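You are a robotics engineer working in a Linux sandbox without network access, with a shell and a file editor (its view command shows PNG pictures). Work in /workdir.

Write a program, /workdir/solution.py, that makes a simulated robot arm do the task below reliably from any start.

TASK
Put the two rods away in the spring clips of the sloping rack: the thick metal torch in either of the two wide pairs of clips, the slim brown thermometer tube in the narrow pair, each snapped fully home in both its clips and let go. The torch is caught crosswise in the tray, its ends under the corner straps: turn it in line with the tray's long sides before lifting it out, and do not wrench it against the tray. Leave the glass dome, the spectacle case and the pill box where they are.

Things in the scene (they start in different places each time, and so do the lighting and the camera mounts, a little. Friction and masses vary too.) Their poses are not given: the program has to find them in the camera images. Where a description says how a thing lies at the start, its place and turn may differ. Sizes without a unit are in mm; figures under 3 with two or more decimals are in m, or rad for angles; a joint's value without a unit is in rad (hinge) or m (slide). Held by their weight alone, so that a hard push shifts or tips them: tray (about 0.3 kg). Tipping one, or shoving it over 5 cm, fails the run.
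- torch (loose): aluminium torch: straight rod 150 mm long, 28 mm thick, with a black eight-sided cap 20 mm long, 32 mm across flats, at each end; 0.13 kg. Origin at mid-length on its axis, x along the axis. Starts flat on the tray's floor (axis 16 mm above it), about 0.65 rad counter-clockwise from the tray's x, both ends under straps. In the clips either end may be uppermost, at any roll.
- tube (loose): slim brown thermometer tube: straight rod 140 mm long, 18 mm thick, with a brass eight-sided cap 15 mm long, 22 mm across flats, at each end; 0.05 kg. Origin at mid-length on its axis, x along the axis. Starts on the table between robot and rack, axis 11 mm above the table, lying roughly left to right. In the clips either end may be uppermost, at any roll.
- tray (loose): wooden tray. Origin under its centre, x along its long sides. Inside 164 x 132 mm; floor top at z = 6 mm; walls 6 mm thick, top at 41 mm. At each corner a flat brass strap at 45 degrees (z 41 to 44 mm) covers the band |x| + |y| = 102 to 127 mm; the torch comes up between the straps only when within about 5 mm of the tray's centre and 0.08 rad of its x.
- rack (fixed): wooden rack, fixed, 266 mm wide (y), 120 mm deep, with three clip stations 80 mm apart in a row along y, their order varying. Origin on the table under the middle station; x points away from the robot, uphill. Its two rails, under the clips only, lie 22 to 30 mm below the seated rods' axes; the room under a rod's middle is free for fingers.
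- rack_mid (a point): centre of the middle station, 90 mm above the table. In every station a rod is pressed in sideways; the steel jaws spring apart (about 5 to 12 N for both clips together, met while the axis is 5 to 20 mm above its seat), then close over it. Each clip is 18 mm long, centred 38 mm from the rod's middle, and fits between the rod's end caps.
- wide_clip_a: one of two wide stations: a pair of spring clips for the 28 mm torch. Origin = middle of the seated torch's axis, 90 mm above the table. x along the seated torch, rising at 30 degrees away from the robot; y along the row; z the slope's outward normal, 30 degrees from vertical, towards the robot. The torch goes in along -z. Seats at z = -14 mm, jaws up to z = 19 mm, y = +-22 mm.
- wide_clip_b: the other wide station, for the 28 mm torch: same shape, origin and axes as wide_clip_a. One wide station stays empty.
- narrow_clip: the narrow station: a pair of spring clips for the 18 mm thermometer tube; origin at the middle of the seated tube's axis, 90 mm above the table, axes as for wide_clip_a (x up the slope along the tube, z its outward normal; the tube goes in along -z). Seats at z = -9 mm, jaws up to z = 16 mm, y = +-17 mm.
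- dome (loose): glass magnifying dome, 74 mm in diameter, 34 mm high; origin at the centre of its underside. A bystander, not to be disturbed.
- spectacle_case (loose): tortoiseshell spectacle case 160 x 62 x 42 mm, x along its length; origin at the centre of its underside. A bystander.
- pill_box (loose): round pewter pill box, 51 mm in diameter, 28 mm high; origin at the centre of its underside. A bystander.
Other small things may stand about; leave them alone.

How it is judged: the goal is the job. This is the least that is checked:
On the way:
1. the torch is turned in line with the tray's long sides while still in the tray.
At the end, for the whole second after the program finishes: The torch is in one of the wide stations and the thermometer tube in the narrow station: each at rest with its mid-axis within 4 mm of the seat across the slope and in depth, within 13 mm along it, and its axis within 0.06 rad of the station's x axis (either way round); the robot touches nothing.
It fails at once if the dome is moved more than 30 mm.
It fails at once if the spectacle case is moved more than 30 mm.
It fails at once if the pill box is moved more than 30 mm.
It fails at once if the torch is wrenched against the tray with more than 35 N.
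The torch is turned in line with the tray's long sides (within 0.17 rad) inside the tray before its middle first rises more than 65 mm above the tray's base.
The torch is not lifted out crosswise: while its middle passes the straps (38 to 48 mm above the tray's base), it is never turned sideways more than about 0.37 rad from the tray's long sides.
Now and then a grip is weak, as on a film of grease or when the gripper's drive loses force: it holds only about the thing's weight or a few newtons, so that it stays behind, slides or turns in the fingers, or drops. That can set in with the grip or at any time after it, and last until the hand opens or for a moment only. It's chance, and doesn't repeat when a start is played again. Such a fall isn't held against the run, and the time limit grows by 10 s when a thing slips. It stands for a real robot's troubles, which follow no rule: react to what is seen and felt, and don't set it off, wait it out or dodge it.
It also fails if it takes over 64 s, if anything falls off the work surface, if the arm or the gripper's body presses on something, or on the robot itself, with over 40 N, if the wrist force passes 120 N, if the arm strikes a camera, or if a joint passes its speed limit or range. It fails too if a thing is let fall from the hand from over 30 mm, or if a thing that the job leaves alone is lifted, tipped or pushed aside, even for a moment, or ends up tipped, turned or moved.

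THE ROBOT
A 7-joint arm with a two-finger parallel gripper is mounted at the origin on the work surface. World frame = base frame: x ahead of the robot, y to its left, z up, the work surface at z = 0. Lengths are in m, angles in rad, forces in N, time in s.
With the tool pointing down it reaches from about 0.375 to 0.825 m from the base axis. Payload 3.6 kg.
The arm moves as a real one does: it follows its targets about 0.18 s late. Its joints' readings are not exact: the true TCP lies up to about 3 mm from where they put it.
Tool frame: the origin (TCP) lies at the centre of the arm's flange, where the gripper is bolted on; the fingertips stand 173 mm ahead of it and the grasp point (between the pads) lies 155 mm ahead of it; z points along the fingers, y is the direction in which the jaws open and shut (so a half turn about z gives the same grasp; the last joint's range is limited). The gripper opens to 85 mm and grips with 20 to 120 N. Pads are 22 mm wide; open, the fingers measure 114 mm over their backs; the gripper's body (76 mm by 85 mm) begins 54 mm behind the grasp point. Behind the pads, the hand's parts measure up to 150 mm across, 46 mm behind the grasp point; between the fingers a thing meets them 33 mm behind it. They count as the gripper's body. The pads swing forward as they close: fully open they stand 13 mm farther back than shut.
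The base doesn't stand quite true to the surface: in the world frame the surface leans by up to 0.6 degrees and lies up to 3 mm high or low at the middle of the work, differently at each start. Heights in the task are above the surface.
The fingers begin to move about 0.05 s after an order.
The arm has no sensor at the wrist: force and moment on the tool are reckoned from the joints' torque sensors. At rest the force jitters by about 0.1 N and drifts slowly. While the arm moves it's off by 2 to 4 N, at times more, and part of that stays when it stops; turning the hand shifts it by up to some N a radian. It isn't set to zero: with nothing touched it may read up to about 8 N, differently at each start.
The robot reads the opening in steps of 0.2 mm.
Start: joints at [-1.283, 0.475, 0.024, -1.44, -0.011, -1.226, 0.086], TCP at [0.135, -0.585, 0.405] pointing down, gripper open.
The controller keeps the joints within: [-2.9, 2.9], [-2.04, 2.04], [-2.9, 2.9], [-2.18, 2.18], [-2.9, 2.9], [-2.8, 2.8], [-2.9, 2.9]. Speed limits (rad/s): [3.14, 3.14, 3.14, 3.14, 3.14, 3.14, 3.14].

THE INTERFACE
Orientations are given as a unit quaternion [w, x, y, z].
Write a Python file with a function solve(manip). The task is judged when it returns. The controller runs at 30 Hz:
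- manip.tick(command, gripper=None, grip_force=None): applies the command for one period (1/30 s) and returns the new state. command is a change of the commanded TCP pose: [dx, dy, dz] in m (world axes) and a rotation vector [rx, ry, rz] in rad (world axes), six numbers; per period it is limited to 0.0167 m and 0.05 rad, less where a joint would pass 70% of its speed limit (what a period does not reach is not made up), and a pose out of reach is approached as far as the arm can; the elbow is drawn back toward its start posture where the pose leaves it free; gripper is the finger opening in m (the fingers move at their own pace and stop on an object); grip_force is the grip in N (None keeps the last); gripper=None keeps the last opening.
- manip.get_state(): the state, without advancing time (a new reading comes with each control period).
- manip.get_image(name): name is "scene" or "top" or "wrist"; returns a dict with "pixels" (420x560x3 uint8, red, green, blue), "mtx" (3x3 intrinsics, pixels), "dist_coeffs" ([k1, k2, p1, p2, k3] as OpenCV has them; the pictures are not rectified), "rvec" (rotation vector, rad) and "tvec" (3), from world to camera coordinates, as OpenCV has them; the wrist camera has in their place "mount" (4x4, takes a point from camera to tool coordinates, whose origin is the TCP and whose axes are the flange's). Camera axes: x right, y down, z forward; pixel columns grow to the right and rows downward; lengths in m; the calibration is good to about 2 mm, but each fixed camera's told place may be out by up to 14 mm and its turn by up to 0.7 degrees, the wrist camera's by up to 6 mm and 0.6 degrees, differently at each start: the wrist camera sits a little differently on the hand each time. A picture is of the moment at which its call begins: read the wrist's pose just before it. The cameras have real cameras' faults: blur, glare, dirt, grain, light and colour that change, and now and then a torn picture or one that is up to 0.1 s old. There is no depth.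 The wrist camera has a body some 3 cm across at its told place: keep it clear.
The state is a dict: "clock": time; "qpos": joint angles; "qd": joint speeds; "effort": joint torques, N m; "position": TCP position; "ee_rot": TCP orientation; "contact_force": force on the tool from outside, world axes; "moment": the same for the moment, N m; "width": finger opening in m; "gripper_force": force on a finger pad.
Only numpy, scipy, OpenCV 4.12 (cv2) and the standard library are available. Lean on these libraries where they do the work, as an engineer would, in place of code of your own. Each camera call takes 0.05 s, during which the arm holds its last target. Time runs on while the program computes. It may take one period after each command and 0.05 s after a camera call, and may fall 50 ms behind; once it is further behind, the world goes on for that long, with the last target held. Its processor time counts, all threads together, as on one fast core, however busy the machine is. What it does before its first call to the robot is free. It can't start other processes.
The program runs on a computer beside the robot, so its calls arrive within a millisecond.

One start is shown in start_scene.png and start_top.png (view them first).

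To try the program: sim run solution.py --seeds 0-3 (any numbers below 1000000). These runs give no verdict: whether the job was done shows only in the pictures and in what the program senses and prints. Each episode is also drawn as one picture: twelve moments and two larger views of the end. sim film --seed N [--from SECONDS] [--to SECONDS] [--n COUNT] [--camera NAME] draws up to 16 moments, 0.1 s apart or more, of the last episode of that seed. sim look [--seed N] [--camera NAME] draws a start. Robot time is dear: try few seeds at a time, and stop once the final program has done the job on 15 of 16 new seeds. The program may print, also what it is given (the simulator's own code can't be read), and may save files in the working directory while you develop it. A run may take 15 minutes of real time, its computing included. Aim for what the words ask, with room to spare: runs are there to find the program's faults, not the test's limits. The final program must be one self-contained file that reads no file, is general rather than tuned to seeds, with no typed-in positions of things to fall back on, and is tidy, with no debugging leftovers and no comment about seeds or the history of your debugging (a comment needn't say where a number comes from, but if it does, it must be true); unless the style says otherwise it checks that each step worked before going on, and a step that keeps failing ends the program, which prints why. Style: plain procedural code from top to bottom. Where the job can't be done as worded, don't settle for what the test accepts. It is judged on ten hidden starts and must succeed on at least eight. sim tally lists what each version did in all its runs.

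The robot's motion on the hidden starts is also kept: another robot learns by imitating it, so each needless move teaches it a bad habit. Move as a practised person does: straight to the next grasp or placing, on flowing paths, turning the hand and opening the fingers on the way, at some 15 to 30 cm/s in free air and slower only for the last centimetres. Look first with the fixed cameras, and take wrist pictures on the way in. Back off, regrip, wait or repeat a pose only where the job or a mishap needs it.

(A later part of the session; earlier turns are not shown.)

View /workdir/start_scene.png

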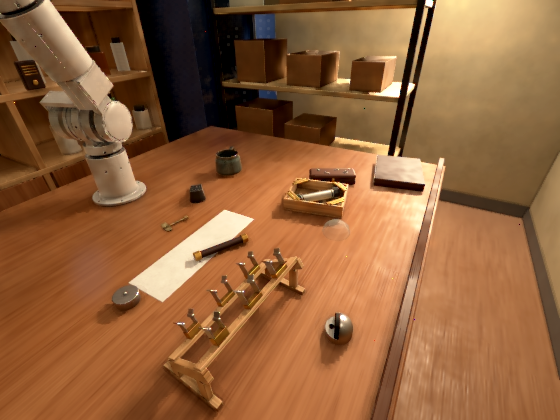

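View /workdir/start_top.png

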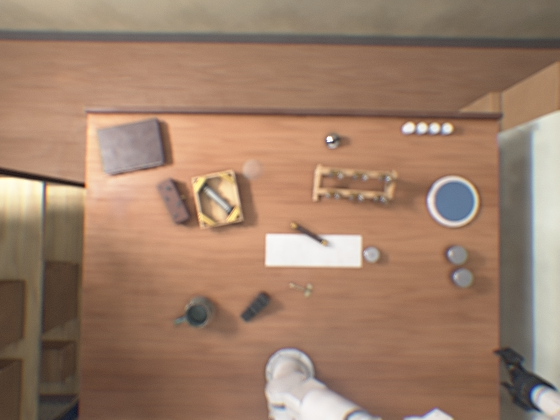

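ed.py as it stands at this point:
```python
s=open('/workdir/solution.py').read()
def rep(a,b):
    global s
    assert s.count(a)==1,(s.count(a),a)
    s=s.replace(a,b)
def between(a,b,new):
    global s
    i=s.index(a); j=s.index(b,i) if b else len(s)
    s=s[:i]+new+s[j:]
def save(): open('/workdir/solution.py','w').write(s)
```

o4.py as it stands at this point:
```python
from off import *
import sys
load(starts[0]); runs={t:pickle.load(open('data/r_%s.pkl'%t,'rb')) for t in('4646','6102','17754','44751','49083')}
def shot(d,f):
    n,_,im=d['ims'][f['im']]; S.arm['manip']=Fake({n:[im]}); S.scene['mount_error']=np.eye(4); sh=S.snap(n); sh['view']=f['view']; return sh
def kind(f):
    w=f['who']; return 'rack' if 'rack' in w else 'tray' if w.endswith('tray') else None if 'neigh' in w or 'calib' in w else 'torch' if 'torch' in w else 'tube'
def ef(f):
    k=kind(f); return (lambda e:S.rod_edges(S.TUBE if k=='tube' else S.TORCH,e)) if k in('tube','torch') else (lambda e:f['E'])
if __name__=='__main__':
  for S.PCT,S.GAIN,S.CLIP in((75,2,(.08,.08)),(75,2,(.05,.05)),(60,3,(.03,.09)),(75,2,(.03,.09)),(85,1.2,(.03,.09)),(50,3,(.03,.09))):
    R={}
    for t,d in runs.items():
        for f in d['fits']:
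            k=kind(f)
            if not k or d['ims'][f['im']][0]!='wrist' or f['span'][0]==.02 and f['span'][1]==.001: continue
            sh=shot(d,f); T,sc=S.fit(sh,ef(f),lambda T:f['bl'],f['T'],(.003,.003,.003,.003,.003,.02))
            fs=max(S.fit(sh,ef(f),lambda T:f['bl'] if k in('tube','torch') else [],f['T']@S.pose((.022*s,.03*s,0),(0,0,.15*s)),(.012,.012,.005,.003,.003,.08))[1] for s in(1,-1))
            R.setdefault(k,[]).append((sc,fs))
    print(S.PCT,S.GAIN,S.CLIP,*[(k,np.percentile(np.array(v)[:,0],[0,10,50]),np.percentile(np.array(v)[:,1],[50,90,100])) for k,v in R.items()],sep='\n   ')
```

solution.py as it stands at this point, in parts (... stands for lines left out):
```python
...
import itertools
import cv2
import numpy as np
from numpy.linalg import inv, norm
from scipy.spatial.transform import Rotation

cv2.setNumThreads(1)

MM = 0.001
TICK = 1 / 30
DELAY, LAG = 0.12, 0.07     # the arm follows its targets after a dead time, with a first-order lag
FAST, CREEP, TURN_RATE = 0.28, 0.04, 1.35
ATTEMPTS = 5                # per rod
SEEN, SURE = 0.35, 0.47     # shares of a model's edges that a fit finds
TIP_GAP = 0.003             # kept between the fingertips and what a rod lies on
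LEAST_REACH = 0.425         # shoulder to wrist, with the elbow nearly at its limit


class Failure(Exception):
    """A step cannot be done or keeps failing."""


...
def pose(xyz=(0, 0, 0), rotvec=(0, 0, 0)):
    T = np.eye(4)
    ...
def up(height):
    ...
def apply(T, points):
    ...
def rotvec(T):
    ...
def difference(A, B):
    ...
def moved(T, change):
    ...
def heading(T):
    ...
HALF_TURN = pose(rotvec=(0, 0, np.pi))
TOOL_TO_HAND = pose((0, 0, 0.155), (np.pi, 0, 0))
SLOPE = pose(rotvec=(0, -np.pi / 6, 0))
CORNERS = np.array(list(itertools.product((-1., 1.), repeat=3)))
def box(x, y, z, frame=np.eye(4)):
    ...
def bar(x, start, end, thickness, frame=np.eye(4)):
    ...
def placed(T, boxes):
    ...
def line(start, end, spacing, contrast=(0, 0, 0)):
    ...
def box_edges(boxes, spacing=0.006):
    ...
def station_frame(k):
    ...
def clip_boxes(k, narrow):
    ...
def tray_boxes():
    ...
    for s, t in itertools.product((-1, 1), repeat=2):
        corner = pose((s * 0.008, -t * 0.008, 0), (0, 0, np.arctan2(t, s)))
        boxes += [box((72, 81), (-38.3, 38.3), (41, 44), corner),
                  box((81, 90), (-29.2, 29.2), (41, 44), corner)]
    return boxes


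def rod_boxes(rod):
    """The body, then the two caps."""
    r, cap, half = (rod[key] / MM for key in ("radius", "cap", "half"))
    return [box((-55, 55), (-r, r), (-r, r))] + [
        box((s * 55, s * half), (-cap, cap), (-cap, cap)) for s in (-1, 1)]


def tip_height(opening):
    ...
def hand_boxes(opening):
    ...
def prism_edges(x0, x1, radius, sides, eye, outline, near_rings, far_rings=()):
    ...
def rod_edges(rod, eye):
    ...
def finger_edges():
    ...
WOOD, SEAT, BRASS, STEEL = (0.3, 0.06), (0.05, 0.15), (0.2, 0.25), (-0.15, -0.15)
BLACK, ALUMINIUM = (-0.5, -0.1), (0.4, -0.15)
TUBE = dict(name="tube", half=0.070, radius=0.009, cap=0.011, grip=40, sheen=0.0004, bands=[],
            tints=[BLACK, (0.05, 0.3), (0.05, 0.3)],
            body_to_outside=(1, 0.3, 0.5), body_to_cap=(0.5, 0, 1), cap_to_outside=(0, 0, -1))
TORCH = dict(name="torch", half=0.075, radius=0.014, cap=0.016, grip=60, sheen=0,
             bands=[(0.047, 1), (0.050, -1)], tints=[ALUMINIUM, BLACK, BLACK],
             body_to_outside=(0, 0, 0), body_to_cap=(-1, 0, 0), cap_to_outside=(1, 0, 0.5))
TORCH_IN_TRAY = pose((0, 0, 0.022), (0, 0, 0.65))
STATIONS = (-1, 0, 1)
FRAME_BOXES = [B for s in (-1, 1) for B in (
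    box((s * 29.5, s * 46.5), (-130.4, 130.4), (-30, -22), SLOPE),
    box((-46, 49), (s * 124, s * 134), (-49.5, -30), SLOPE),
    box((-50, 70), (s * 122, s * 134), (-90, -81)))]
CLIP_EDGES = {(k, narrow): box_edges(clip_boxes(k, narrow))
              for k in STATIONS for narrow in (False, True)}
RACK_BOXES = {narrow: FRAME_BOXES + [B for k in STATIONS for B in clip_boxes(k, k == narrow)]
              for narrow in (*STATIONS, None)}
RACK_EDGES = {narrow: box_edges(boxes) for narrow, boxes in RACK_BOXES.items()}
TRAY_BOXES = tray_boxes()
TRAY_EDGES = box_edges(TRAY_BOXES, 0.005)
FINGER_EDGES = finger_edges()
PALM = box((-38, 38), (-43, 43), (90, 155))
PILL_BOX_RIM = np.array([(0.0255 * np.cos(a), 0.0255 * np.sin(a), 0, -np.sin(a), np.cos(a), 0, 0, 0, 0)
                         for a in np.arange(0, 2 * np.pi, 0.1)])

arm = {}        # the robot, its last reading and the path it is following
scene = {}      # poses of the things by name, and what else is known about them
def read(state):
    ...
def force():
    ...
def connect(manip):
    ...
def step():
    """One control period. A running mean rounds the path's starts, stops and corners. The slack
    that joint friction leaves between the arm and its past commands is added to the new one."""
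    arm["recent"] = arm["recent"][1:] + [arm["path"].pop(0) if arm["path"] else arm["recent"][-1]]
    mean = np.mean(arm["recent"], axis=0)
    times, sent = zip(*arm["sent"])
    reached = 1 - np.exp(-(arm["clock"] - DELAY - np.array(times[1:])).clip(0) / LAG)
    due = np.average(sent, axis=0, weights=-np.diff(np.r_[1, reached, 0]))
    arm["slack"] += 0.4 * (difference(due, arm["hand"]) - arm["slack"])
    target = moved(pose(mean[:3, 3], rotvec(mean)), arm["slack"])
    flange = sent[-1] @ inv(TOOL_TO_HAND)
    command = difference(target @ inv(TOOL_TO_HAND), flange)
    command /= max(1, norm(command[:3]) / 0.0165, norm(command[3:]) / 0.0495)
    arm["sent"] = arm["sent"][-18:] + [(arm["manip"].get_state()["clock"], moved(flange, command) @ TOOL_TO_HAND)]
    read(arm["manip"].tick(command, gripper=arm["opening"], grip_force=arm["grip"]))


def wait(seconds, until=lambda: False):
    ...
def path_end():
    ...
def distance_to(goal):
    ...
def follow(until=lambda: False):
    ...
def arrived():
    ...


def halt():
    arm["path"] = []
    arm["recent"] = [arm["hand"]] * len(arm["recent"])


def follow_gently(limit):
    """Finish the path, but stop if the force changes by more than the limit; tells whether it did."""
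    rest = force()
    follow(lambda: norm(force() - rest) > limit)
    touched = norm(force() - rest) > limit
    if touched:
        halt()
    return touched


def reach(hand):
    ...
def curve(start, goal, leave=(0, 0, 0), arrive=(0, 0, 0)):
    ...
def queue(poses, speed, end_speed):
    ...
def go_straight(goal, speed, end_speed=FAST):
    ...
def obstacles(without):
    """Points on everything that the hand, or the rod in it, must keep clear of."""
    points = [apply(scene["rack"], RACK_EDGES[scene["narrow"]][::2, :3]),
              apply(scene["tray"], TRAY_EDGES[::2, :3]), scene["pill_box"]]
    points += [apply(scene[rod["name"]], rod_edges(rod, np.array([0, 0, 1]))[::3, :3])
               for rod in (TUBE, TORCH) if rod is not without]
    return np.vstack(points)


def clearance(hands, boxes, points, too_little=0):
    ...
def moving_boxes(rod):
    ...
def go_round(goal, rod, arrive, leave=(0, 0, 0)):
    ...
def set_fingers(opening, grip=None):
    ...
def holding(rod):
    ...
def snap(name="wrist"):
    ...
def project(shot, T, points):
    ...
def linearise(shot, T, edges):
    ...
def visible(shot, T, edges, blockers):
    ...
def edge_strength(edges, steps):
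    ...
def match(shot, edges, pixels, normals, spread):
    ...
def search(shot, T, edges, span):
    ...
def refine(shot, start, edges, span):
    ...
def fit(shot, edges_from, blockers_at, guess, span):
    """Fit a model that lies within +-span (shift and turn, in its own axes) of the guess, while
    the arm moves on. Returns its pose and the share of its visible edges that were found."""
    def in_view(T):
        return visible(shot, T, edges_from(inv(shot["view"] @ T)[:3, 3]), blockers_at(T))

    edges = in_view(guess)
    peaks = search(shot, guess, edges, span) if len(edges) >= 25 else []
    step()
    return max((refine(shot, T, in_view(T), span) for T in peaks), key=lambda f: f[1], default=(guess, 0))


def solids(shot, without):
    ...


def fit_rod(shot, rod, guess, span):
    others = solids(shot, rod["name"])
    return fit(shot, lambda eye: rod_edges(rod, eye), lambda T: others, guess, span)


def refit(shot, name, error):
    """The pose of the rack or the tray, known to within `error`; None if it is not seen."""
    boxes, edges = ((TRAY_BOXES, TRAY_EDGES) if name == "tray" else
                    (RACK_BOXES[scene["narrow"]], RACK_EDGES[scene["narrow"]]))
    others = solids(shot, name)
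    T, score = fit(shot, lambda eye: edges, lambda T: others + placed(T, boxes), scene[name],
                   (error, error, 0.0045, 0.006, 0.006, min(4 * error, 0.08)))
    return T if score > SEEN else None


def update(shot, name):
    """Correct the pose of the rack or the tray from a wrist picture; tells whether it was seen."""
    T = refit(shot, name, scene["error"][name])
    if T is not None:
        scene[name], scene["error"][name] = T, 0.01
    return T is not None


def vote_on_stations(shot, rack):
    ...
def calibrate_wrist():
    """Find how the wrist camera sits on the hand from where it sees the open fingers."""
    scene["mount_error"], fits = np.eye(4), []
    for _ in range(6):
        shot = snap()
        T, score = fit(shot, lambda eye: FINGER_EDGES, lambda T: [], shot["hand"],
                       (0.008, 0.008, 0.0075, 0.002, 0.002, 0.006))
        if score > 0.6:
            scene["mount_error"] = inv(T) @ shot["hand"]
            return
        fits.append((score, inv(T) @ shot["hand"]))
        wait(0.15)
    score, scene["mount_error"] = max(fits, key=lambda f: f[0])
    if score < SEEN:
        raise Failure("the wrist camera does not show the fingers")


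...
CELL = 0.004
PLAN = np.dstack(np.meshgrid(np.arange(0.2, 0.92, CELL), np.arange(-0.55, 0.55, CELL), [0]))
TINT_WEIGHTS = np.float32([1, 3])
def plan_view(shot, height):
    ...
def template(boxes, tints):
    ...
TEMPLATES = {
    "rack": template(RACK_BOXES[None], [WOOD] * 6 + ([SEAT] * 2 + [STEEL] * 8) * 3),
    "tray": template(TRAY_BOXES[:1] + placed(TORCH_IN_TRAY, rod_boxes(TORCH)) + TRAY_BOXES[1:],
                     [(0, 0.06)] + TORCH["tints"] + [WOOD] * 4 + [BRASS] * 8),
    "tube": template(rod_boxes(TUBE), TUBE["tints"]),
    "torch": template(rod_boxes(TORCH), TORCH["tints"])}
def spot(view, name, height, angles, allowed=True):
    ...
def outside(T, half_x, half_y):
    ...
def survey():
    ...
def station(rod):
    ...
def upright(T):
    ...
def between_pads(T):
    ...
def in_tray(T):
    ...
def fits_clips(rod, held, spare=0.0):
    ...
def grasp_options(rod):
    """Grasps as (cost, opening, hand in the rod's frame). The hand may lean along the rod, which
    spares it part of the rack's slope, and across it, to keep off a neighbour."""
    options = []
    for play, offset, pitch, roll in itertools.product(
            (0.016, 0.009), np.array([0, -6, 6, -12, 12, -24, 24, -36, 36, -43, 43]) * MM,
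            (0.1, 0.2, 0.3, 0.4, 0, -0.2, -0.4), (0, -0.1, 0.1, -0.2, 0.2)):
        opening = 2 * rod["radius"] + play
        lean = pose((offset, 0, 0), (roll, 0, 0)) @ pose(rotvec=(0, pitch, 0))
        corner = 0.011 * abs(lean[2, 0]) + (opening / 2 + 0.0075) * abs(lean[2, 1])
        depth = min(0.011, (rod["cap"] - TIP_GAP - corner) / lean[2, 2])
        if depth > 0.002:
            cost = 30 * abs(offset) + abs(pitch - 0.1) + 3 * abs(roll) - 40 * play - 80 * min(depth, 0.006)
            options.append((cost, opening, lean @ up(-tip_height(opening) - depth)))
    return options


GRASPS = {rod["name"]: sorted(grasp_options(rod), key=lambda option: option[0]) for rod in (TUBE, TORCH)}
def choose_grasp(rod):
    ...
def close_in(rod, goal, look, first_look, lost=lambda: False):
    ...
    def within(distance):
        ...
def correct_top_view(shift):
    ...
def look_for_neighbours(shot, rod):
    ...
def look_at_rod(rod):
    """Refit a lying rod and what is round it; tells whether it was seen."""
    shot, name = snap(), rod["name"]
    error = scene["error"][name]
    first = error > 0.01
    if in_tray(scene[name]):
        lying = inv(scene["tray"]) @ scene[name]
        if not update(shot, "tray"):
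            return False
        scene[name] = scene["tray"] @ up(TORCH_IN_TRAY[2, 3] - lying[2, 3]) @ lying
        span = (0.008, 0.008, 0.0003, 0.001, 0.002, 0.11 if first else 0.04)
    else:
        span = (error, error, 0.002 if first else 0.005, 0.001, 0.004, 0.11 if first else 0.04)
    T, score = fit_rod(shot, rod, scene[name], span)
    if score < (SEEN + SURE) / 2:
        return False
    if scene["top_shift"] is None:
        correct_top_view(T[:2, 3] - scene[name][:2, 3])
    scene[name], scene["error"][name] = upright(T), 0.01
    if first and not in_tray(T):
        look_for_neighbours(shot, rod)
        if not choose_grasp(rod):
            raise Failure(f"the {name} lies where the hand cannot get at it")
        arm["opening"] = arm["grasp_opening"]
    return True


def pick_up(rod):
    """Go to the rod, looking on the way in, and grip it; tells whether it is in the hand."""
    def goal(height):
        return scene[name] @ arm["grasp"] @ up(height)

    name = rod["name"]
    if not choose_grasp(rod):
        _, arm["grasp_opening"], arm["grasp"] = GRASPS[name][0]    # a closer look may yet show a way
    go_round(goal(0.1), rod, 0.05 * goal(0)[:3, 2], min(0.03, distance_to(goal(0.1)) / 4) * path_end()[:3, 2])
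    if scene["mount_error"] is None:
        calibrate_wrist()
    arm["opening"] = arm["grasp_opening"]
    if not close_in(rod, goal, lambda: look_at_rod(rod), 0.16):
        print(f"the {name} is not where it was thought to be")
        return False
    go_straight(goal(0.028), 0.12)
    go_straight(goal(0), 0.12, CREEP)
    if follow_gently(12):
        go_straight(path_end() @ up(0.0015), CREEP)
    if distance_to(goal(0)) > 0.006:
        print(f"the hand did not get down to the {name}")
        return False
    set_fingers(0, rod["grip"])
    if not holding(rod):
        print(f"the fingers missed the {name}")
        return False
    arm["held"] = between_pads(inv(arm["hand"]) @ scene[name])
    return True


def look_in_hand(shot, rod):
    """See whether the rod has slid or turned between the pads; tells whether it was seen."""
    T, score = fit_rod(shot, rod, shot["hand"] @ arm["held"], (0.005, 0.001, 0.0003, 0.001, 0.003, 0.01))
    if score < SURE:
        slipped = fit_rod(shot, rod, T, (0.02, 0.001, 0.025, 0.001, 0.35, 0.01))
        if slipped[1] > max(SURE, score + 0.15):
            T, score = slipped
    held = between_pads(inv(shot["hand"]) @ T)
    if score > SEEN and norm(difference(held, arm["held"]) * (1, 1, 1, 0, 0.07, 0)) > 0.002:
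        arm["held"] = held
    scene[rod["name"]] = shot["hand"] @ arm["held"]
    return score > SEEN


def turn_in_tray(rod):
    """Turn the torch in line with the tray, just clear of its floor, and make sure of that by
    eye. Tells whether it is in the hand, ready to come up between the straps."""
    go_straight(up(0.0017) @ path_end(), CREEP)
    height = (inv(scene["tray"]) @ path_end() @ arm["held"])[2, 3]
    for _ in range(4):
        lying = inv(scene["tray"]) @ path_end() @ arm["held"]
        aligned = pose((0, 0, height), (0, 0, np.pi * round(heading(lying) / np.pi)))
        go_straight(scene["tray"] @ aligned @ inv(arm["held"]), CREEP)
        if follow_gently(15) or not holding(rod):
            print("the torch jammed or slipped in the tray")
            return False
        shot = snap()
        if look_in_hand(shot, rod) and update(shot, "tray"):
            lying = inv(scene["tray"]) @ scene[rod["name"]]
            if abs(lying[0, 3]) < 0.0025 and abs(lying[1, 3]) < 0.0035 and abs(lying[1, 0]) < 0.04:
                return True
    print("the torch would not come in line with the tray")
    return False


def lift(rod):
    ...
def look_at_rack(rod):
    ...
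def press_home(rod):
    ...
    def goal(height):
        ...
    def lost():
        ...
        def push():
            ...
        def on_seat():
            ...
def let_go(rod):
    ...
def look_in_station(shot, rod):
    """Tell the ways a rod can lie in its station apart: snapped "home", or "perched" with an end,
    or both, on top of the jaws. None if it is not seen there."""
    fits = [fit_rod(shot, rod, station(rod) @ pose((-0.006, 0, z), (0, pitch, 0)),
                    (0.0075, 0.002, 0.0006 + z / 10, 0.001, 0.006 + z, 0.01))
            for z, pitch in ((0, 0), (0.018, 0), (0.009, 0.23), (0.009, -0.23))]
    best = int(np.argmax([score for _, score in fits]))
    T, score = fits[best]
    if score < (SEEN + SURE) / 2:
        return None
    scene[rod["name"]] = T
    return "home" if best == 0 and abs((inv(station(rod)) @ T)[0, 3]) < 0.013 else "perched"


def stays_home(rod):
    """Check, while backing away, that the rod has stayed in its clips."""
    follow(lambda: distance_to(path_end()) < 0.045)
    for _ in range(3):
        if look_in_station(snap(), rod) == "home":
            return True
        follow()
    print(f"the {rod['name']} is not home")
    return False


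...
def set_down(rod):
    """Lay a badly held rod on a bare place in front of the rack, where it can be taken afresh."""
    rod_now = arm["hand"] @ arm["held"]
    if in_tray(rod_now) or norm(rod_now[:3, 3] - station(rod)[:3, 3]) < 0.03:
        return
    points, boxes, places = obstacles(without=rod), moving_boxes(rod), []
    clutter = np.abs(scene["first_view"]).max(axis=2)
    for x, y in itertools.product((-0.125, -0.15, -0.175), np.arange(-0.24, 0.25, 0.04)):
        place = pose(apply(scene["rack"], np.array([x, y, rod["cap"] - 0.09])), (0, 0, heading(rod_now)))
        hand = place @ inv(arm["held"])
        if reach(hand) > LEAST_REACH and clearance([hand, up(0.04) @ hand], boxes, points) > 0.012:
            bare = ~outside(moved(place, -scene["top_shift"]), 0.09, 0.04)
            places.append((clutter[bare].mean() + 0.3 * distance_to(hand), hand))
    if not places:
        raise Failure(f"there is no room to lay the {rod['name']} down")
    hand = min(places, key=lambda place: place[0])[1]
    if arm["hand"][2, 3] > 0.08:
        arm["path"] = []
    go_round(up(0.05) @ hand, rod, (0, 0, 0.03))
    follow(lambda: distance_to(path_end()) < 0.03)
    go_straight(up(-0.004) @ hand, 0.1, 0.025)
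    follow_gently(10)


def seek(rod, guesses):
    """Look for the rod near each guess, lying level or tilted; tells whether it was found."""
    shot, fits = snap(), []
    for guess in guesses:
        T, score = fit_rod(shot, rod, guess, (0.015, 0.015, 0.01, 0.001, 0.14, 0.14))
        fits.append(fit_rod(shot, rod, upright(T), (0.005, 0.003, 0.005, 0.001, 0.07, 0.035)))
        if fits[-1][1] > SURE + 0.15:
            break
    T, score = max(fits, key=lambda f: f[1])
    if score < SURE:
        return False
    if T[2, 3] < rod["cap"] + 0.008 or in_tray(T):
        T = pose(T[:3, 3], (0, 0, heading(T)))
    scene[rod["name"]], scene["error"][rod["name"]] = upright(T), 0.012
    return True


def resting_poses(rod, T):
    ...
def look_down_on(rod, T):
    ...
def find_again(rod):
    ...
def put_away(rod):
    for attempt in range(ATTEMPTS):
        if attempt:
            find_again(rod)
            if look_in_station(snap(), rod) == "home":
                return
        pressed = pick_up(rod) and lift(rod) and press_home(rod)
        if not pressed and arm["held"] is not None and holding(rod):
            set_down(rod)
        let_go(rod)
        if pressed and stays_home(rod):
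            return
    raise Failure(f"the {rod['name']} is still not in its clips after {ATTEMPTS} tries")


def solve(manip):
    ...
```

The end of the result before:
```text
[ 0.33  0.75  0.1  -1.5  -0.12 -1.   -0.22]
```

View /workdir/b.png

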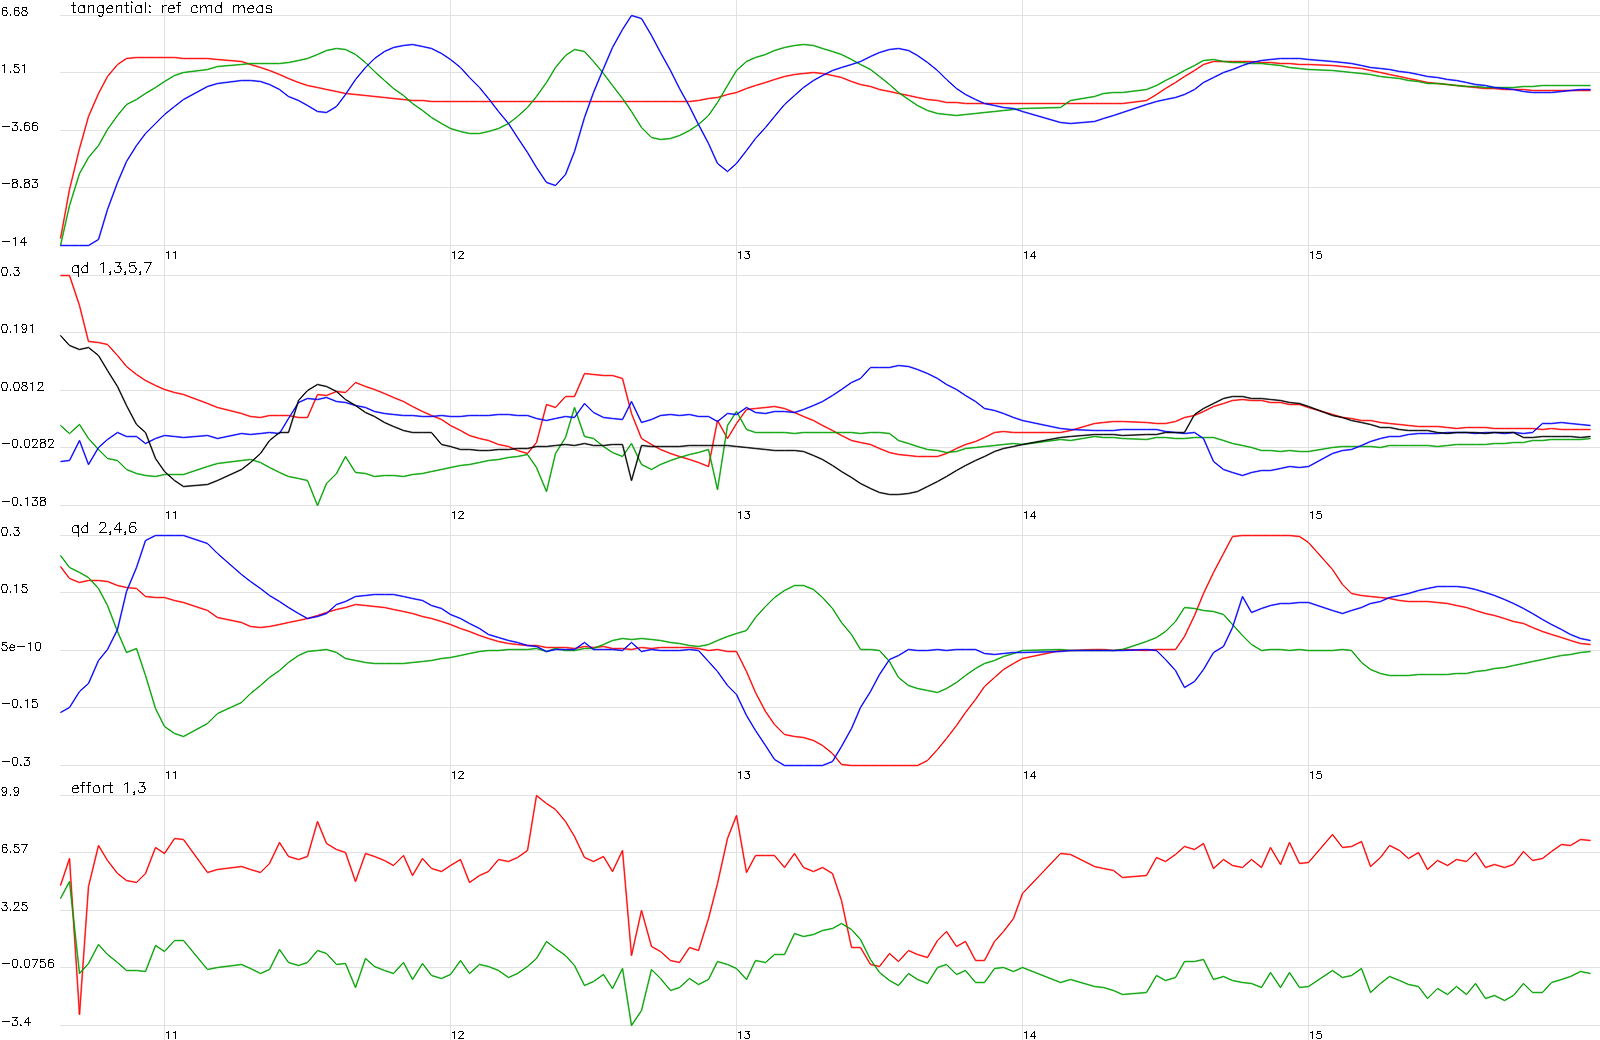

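```bash
cd /workdir; python3 - <<'E'
from ed import *
rep('''    arm["slack"] += 0.4 * (difference(due, arm["hand"]) - arm["slack"])
''','''    arm["slack"] += np.clip(0.25 * (difference(due, arm["hand"]) - arm["slack"]), -SLACK_STEP, SLACK_STEP)
''')
rep('''FAST, CREEP''','''SLACK_STEP = np.array([0.3, 0.3, 0.6, 1, 1, 1]) * 0.001     # faster corrections rattle the joints' play
FAST, CREEP''')
rep('''TIP_GAP = 0.003             # kept between the fingertips and what a rod lies on
''','')
rep("grip=40,","grip=40, tip_gap=0.003,"); rep("grip=60,","grip=60, tip_gap=0.0065,")
rep('(rod["cap"] - TIP_GAP - corner)','(rod["cap"] - rod["tip_gap"] - corner)')
rep('''def rod_boxes''','''def tray_edges():
    """The rim, which is lighter than what is beside it, and the straps, which are yellower."""
    loops = [(np.array([(88, 72), (-88, 72), (-88, -72), (88, -72)]), 41, (1, 0, 0.5)),
             (np.array([(82, 66), (-82, 66), (-82, -66), (82, -66)]), 41, (-1, 0, -0.5))]
    strap = np.array([(72, -38.3), (81, -38.3), (81, -29.2), (90, -29.2), (90, 29.2), (81, 29.2), (81, 38.3), (72, 38.3)])
    for s, t in itertools.product((-1, 1), repeat=2):
        loops.append((strap @ np.array([[s, t], [-t, s]]) / np.sqrt(2) + (8 * s, -8 * t), 44, (0.3, 0, 1)))
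    return np.vstack([line(np.r_[a, z] * MM, np.r_[b, z] * MM, 0.003, contrast)
                      for corners, z, contrast in loops for a, b in zip(corners, np.roll(corners, -1, axis=0))])


def rod_boxes''')
rep("TRAY_EDGES = box_edges(TRAY_BOXES, 0.005)","TRAY_EDGES = tray_edges()")
rep('''TRAY_EDGES[::2, :3])''','''TRAY_EDGES[::3, :3])''')
rep('''    others = solids(shot, name)
    T, score = fit(shot, lambda eye: edges, lambda T: others + placed(T, boxes), scene[name],
                   (error, error, 0.0045, 0.006, 0.006, min(4 * error, 0.08)))''','''    others = solids(shot, name)
    T, score = fit(shot, lambda eye: edges, lambda T: others + placed(T, boxes), scene[name],
                   (error, error, 0.0045, 0.006, 0.006, 0.14 if name == "tray" else min(4 * error, 0.08)))''')
rep('''def follow_gently(limit):
    """Finish the path, but stop if the force changes by more than the limit; tells whether it did."""
    rest = force()
''','''def follow_gently(limit, rest):
    """Finish the path, but stop if the force gets further than the limit from its value at rest;
    tells whether it did."""
''')
rep('''    if follow_gently(12):
        go_straight(path_end() @ up(0.0015), CREEP)
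    if distance_to(goal(0)) > 0.006:''','''    arm["free_force"] = force()
    if follow_gently(12, arm["free_force"]):
        go_straight(path_end() @ up(rod["tip_gap"] - 0.0015), CREEP)
        follow()
    if (np.abs((inv(goal(0)) @ arm["hand"])[:3, 3]) > (0.008, 0.008, 0.006)).any():''')
rep("if follow_gently(15) or not",'''if follow_gently(20, arm["free_force"]) or not''')
rep("    follow_gently(10)","    follow_gently(8, force())")
rep("go_straight(up(0.0017) @ path_end(), CREEP)","go_straight(up(0.002) @ path_end(), 0.015)")
rep("abs(lying[0, 3]) < 0.0025 and abs(lying[1, 3]) < 0.0035 and abs(lying[1, 0]) < 0.04","np.abs([lying[0, 3], lying[1, 3], 0.075 * lying[1, 0]]) @ (1.5, 1, 1) < 0.007")
rep('''            if look_in_station(snap(), rod) == "home":
                return
''','''            at_station = norm(difference(scene[rod["name"]], station(rod))[:3]) < 0.03
            if at_station and look_in_station(snap(), rod) == "home":
                return
''')
rep('''    shot, fits = snap(), []
''','''    shot, fits = snap(), []
    if norm(guesses[0][:2, 3] - scene["tray"][:2, 3]) < 0.12:
        find_tray_again(shot)
''')
rep('''def seek(''','''def find_tray_again(shot):
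    """The tray may have been shoved or turned in a mishap."""
    before, scene["error"]["tray"] = scene["tray"], 0.025
    for turn in (0, -0.28, 0.28, -0.56, 0.56):
        scene["tray"] = before @ pose(rotvec=(0, 0, turn))
        if update(shot, "tray", SURE):
            return
    scene["tray"] = before


def seek(''')
rep("def refit(shot, name, error):","def refit(shot, name, error, needed=SEEN):"); rep("return T if score > SEEN else None","return T if score > needed else None")
rep("def update(shot, name):","def update(shot, name, needed=SEEN):"); rep('''refit(shot, name, scene["error"][name])''','''refit(shot, name, scene["error"][name], needed)''')
save()
E
sed -i "s/runs={t:pickle.load(open('data\/r_%s.pkl'%t,'rb')) for t in(.*)}/runs={t[7:-4]:pickle.load(open(t,'rb')) for t in glob.glob('data\/r_*.pkl')}/; s/(lambda e:f\['E'\])/(lambda e:S.TRAY_EDGES if k=='tray' else f['E'])/" o4.py
cat > o8.py <<'E'
from o4 import *
rng=np.random.default_rng(0)
for t,d in runs.items():
    for f in d['fits']:
        if kind(f)!='tray' or f['im']>18: continue
        sh=shot(d,f); bl=f['bl']; B=lambda T:bl[:-13]+S.placed(T,S.TRAY_BOXES)
        T0,s0=S.fit(sh,ef(f),B,f['T'],(.01,.01,.0045,.006,.006,.3)); o=[]
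        for _ in range(4):
            T,sc=S.fit(sh,ef(f),B,T0@S.pose((*rng.uniform(-.016,.016,2),rng.uniform(-.004,.004)),(0,0,rng.uniform(-.1,.1))),(.02,.02,.0045,.006,.006,.14)); o.append(np.linalg.norm((T-T0)[:3,3])*1e3)
        fs=max(S.fit(sh,ef(f),B,T0@S.pose((.022*s,.03*s,0),(0,0,.3*s)),(.012,.012,.005,.003,.003,.08))[1] for s in(1,-1))
        print(t,f['im'],'%.2f -> %.2f false %.2f'%(f['sc'],s0,fs),S.difference(T0,f['T'])*1e3,np.array(o))
E
OMP_NUM_THREADS=1 python3 o8.py
```

```text
4646 7 0.41 -> 0.37 false 0.07 [ 0.1  -0.6   1.13  0.74 -0.33  0.16] [0.49 1.03 3.25 1.36]
4646 8 0.51 -> 0.55 false 0.09 [-0.04 -0.12 -0.36 -0.84  4.59 -1.1 ] [0.14 0.1  0.11 0.1 ]
4646 9 0.51 -> 0.54 false 0.08 [ 0.36  0.23 -0.04  1.05  2.75 -6.11] [0.1  0.07 0.08 1.08]
44751 11 0.34 -> 0.33 false 0.10 [ 0.09 -1.64 -0.3   0.29 -0.33  3.25] [0.42 0.07 0.25 0.58]
44751 12 0.60 -> 0.44 false 0.12 [ 0.05 -0.35 -0.58  2.8   1.32 -0.22] [0.11 0.14 0.1  0.25]
44751 13 0.51 -> 0.52 false 0.10 [-0.02  0.05  0.12  1.39  0.78 -1.08] [0.04 0.05 0.08 0.11]
44751 14 0.59 -> 0.38 false 0.07 [ 0.22  0.08  0.04  3.1  -2.81 -0.51] [0.22 6.9  0.13 0.34]
17754 12 0.25 -> 0.19 false 0.06 [0.02 2.01 2.01 1.37 0.77 5.71] [4.64 4.47 5.07 4.73]
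17754 13 0.42 -> 0.48 false 0.12 [-0.17  0.55  2.23  6.17  0.38  0.69] [0.23 0.27 0.11 0.12]
17754 14 0.39 -> 0.35 false 0.08 [ 0.01  0.13  0.97  2.81 -2.37 -1.29] [1.82 2.82 0.22 0.69]
17754 15 0.35 -> 0.25 false 0.10 [ 0.06  0.27 -0.22 -2.72  0.66 -0.05] [14.36  0.04 24.44 24.79]
17754 16 0.36 -> 0.25 false 0.10 [ 0.07  0.37 -0.36 -2.51  0.82 -0.87] [28.35  6.13 14.48  0.02]
27312 9 0.41 -> 0.43 false 0.10 [ 1.31 -1.    1.74  1.02 -3.07  1.62] [0.2  0.2  0.19 0.29]
27312 10 0.53 -> 0.54 false 0.11 [-0.07  0.   -0.28 -0.39  2.55 -0.58] [0.1  0.12 0.08 0.12]
27312 11 0.54 -> 0.54 false 0.10 [ 0.    0.03 -0.32  0.3   1.55  0.33] [0.02 0.02 0.2  0.08]
27312 12 0.51 -> 0.49 false 0.11 [ 0.41 -0.23 -0.3  -4.03  0.08  2.65] [0.11 0.18 0.24 0.25]
49083 9 0.39 -> 0.42 false 0.10 [ 0.18 -0.27  0.28 -0.14 -0.95 -1.76] [0.04 0.37 0.27 0.18]
49083 10 0.48 -> 0.50 false 0.09 [ 0.11 -0.04  0.11 -0.81 -1.55  0.38] [0.08 0.11 0.1  0.02]
49083 11 0.55 -> 0.56 false 0.11 [-0.1  -0.03 -0.39  0.92  1.29 -0.3 ] [0.06 0.09 0.13 0.2 ]
49083 12 0.58 -> 0.52 false 0.12 [ 0.14  0.08  0.03 -1.57 -1.05  0.47] [ 0.04 18.8   0.08  3.68]
6102 13 0.33 -> 0.37 false 0.09 [ 0.11  0.17  3.27  0.05 -1.59  6.51] [3.97 2.57 5.54 0.34]
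6102 14 0.36 -> 0.41 false 0.10 [ 0.36  0.13  3.13 -0.35  0.15  9.43] [0.21 2.64 2.59 2.6 ]
6102 15 0.44 -> 0.57 false 0.11 [-0.13  0.05  3.45  1.48  4.47  0.37] [0.08 0.08 0.07 0.08]
6102 18 0.29 -> 0.72 false 0.11 [  -2.3    -2.18    3.14    1.69    2.37 -245.28] [0.06 0.07 0.07 0.07]
18711 9 0.42 -> 0.42 false 0.11 [-0.03 -0.17  0.23 -0.64  1.64 -3.68] [0.32 0.22 0.93 0.16]
18711 10 0.56 -> 0.59 false 0.12 [-0.1  -0.07 -0.07 -1.94  0.98 -0.27] [0.08 0.06 0.06 0.05]
18711 11 0.54 -> 0.54 false 0.11 [-0.04  0.   -0.16 -0.    0.49  0.02] [0.01 0.02 0.01 0.01]
18711 14 0.66 -> 0.73 false 0.13 [ 0.    0.03 -0.14  0.3  -0.91 -0.26] [0.04 0.02 0.06 0.02]
18711 15 0.54 -> 0.59 false 0.13 [-0.04 -0.04 -0.16 -0.52  1.13  0.2 ] [0.04 0.04 0.03 0.03]
18711 16 0.44 -> 0.52 false 0.10 [ 0.4   0.17  0.03 -3.37 -2.62 11.88] [0.1  1.42 0.11 0.1 ]
```

```bash
cd /workdir; python3 - <<'E'
from ed import *
rep("SEEN, SURE = 0.35, 0.47     # shares of a model's edges that a fit finds",'''NEEDED = {"tray": 0.22, "rack": 0.35, "rod": 0.41}          # least share of a model's edges to be found''')
rep("def refit(shot, name, error, needed=SEEN):","def refit(shot, name, error, extra=0):"); rep("score > needed else","score > NEEDED[name] + extra else")
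rep("def update(shot, name, needed=SEEN):","def update(shot, name, extra=0):"); rep('''[name], needed)''','''[name], extra)''')
rep('''update(shot, "tray", SURE)''','''update(shot, "tray", extra=0.12)''')
import ed; ed.s=ed.s.replace("(SEEN + SURE) / 2",'NEEDED["rod"]')
rep("    if score < SEEN:\n        raise Failure(\"the wrist","    if score < 0.35:\n        raise Failure(\"the wrist")
between("def look_in_hand","def turn_in_tray",'''def look_in_hand(shot, rod):
    """See whether the rod has slid or turned between the pads; tells whether it was seen. Little
    of it shows, so it is taken to have only slid along unless another pose fits much better."""
    T, score = fit_rod(shot, rod, shot["hand"] @ arm["held"], (0.005, 0.001, 0.0003, 0.001, 0.003, 0.01))
    if score < NEEDED["rod"] + 0.05:
        slipped = fit_rod(shot, rod, T, (0.02, 0.001, 0.025, 0.001, 0.35, 0.01))
        if slipped[1] > max(NEEDED["rod"] + 0.05, score + 0.15):
            T, score = slipped
    held, seen = between_pads(inv(shot["hand"]) @ T), score > NEEDED["rod"] - 0.06
    if seen and norm(difference(held, arm["held"]) * (1, 1, 1, 0, 0.07, 0)) > 0.002:
        arm["held"] = held
    scene[rod["name"]] = shot["hand"] @ arm["held"]
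    return seen


''')
rep("if fits[-1][1] > SURE + 0.15:",'if fits[-1][1] > NEEDED["rod"] + 0.2:'); rep("if score < SURE:",'if score < NEEDED["rod"] + 0.05:')
rep('''    return max((refine(shot, T, in_view(T), span) for T in peaks), key=lambda f: f[1], default=(guess, 0))''','''    fits = [refine(shot, guess, edges, span)] + [refine(shot, T, in_view(T), span) for T in peaks]
    return max(fits, key=lambda f: f[1])''')
save()
E
grep -n "SEEN\|SURE" solution.py; sed -i 's/S.SEEN/.3/' show.py; sim run dev.py --seeds 7,22-26
```

```text
seed 7: ran (24.93 s, 0.27 s of it while the program computed)
  peaks (forces smoothed over 0.04 s; joint_speed as a share of its limit): {'wrist_N': 29.67, 'joint_speed': 0.44}
  printed:
    the tube is home
    the torch is home
    log 6102 clock 23.6 votes {-1: -0.59, 0: -0.67, 1: 0.2}
seed 22: ran (18.12 s, 0.28 s of it while the program computed)
  peaks (forces smoothed over 0.04 s; joint_speed as a share of its limit): {'wrist_N': 27.31, 'joint_speed': 0.38}
  printed:
    the tube is home
    the torch is home
    log 415 clock 16.8 votes {-1: -0.5, 0: 0.24, 1: -0.51}
seed 23: ran (18.84 s, 0.11 s of it while the program computed)
  peaks (forces smoothed over 0.04 s; joint_speed as a share of its limit): {'wrist_N': 25.86, 'joint_speed': 0.56}
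  printed:
    the tube is home
    the torch is home
    log 14856 clock 17.5 votes {-1: 0.14, 0: -0.65, 1: -0.5}
seed 24: ran (18.99 s, 0.26 s of it while the program computed)
  peaks (forces smoothed over 0.04 s; joint_speed as a share of its limit): {'wrist_N': 25.71, 'joint_speed': 0.64}
  printed:
    the tube is home
    the torch is home
    log 15617 clock 17.7 votes {-1: -0.48, 0: 0.15, 1: -0.33}
seed 25: ran (24.53 s, 0.37 s of it while the program computed)
  peaks (forces smoothed over 0.04 s; joint_speed as a share of its limit): {'wrist_N': 28.67, 'joint_speed': 0.58}
  printed:
    the tube is home
    the torch is home
    log 19538 clock 23.2 votes {-1: -0.45, 0: 0.43, 1: -0.37}
seed 26: ran (18.67 s, 0.27 s of it while the program computed)
  peaks (forces smoothed over 0.04 s; joint_speed as a share of its limit): {'wrist_N': 30.03, 'joint_speed': 0.55}
  printed:
    the tube is home
    the torch is home
    log 6102 clock 17.4 votes {-1: 0.5, 0: -0.69, 1: -0.59}
seed 7 drawn, picture: /workdir/pics/film_35_7.png
seed 22 drawn, picture: /workdir/pics/film_35_22.png
seed 23 drawn, picture: /workdir/pics/film_35_23.png
seed 24 drawn, picture: /workdir/pics/film_35_24.png
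seed 25 drawn, picture: /workdir/pics/film_35_25.png
seed 26 drawn, picture: /workdir/pics/film_35_26.png
6 run
```

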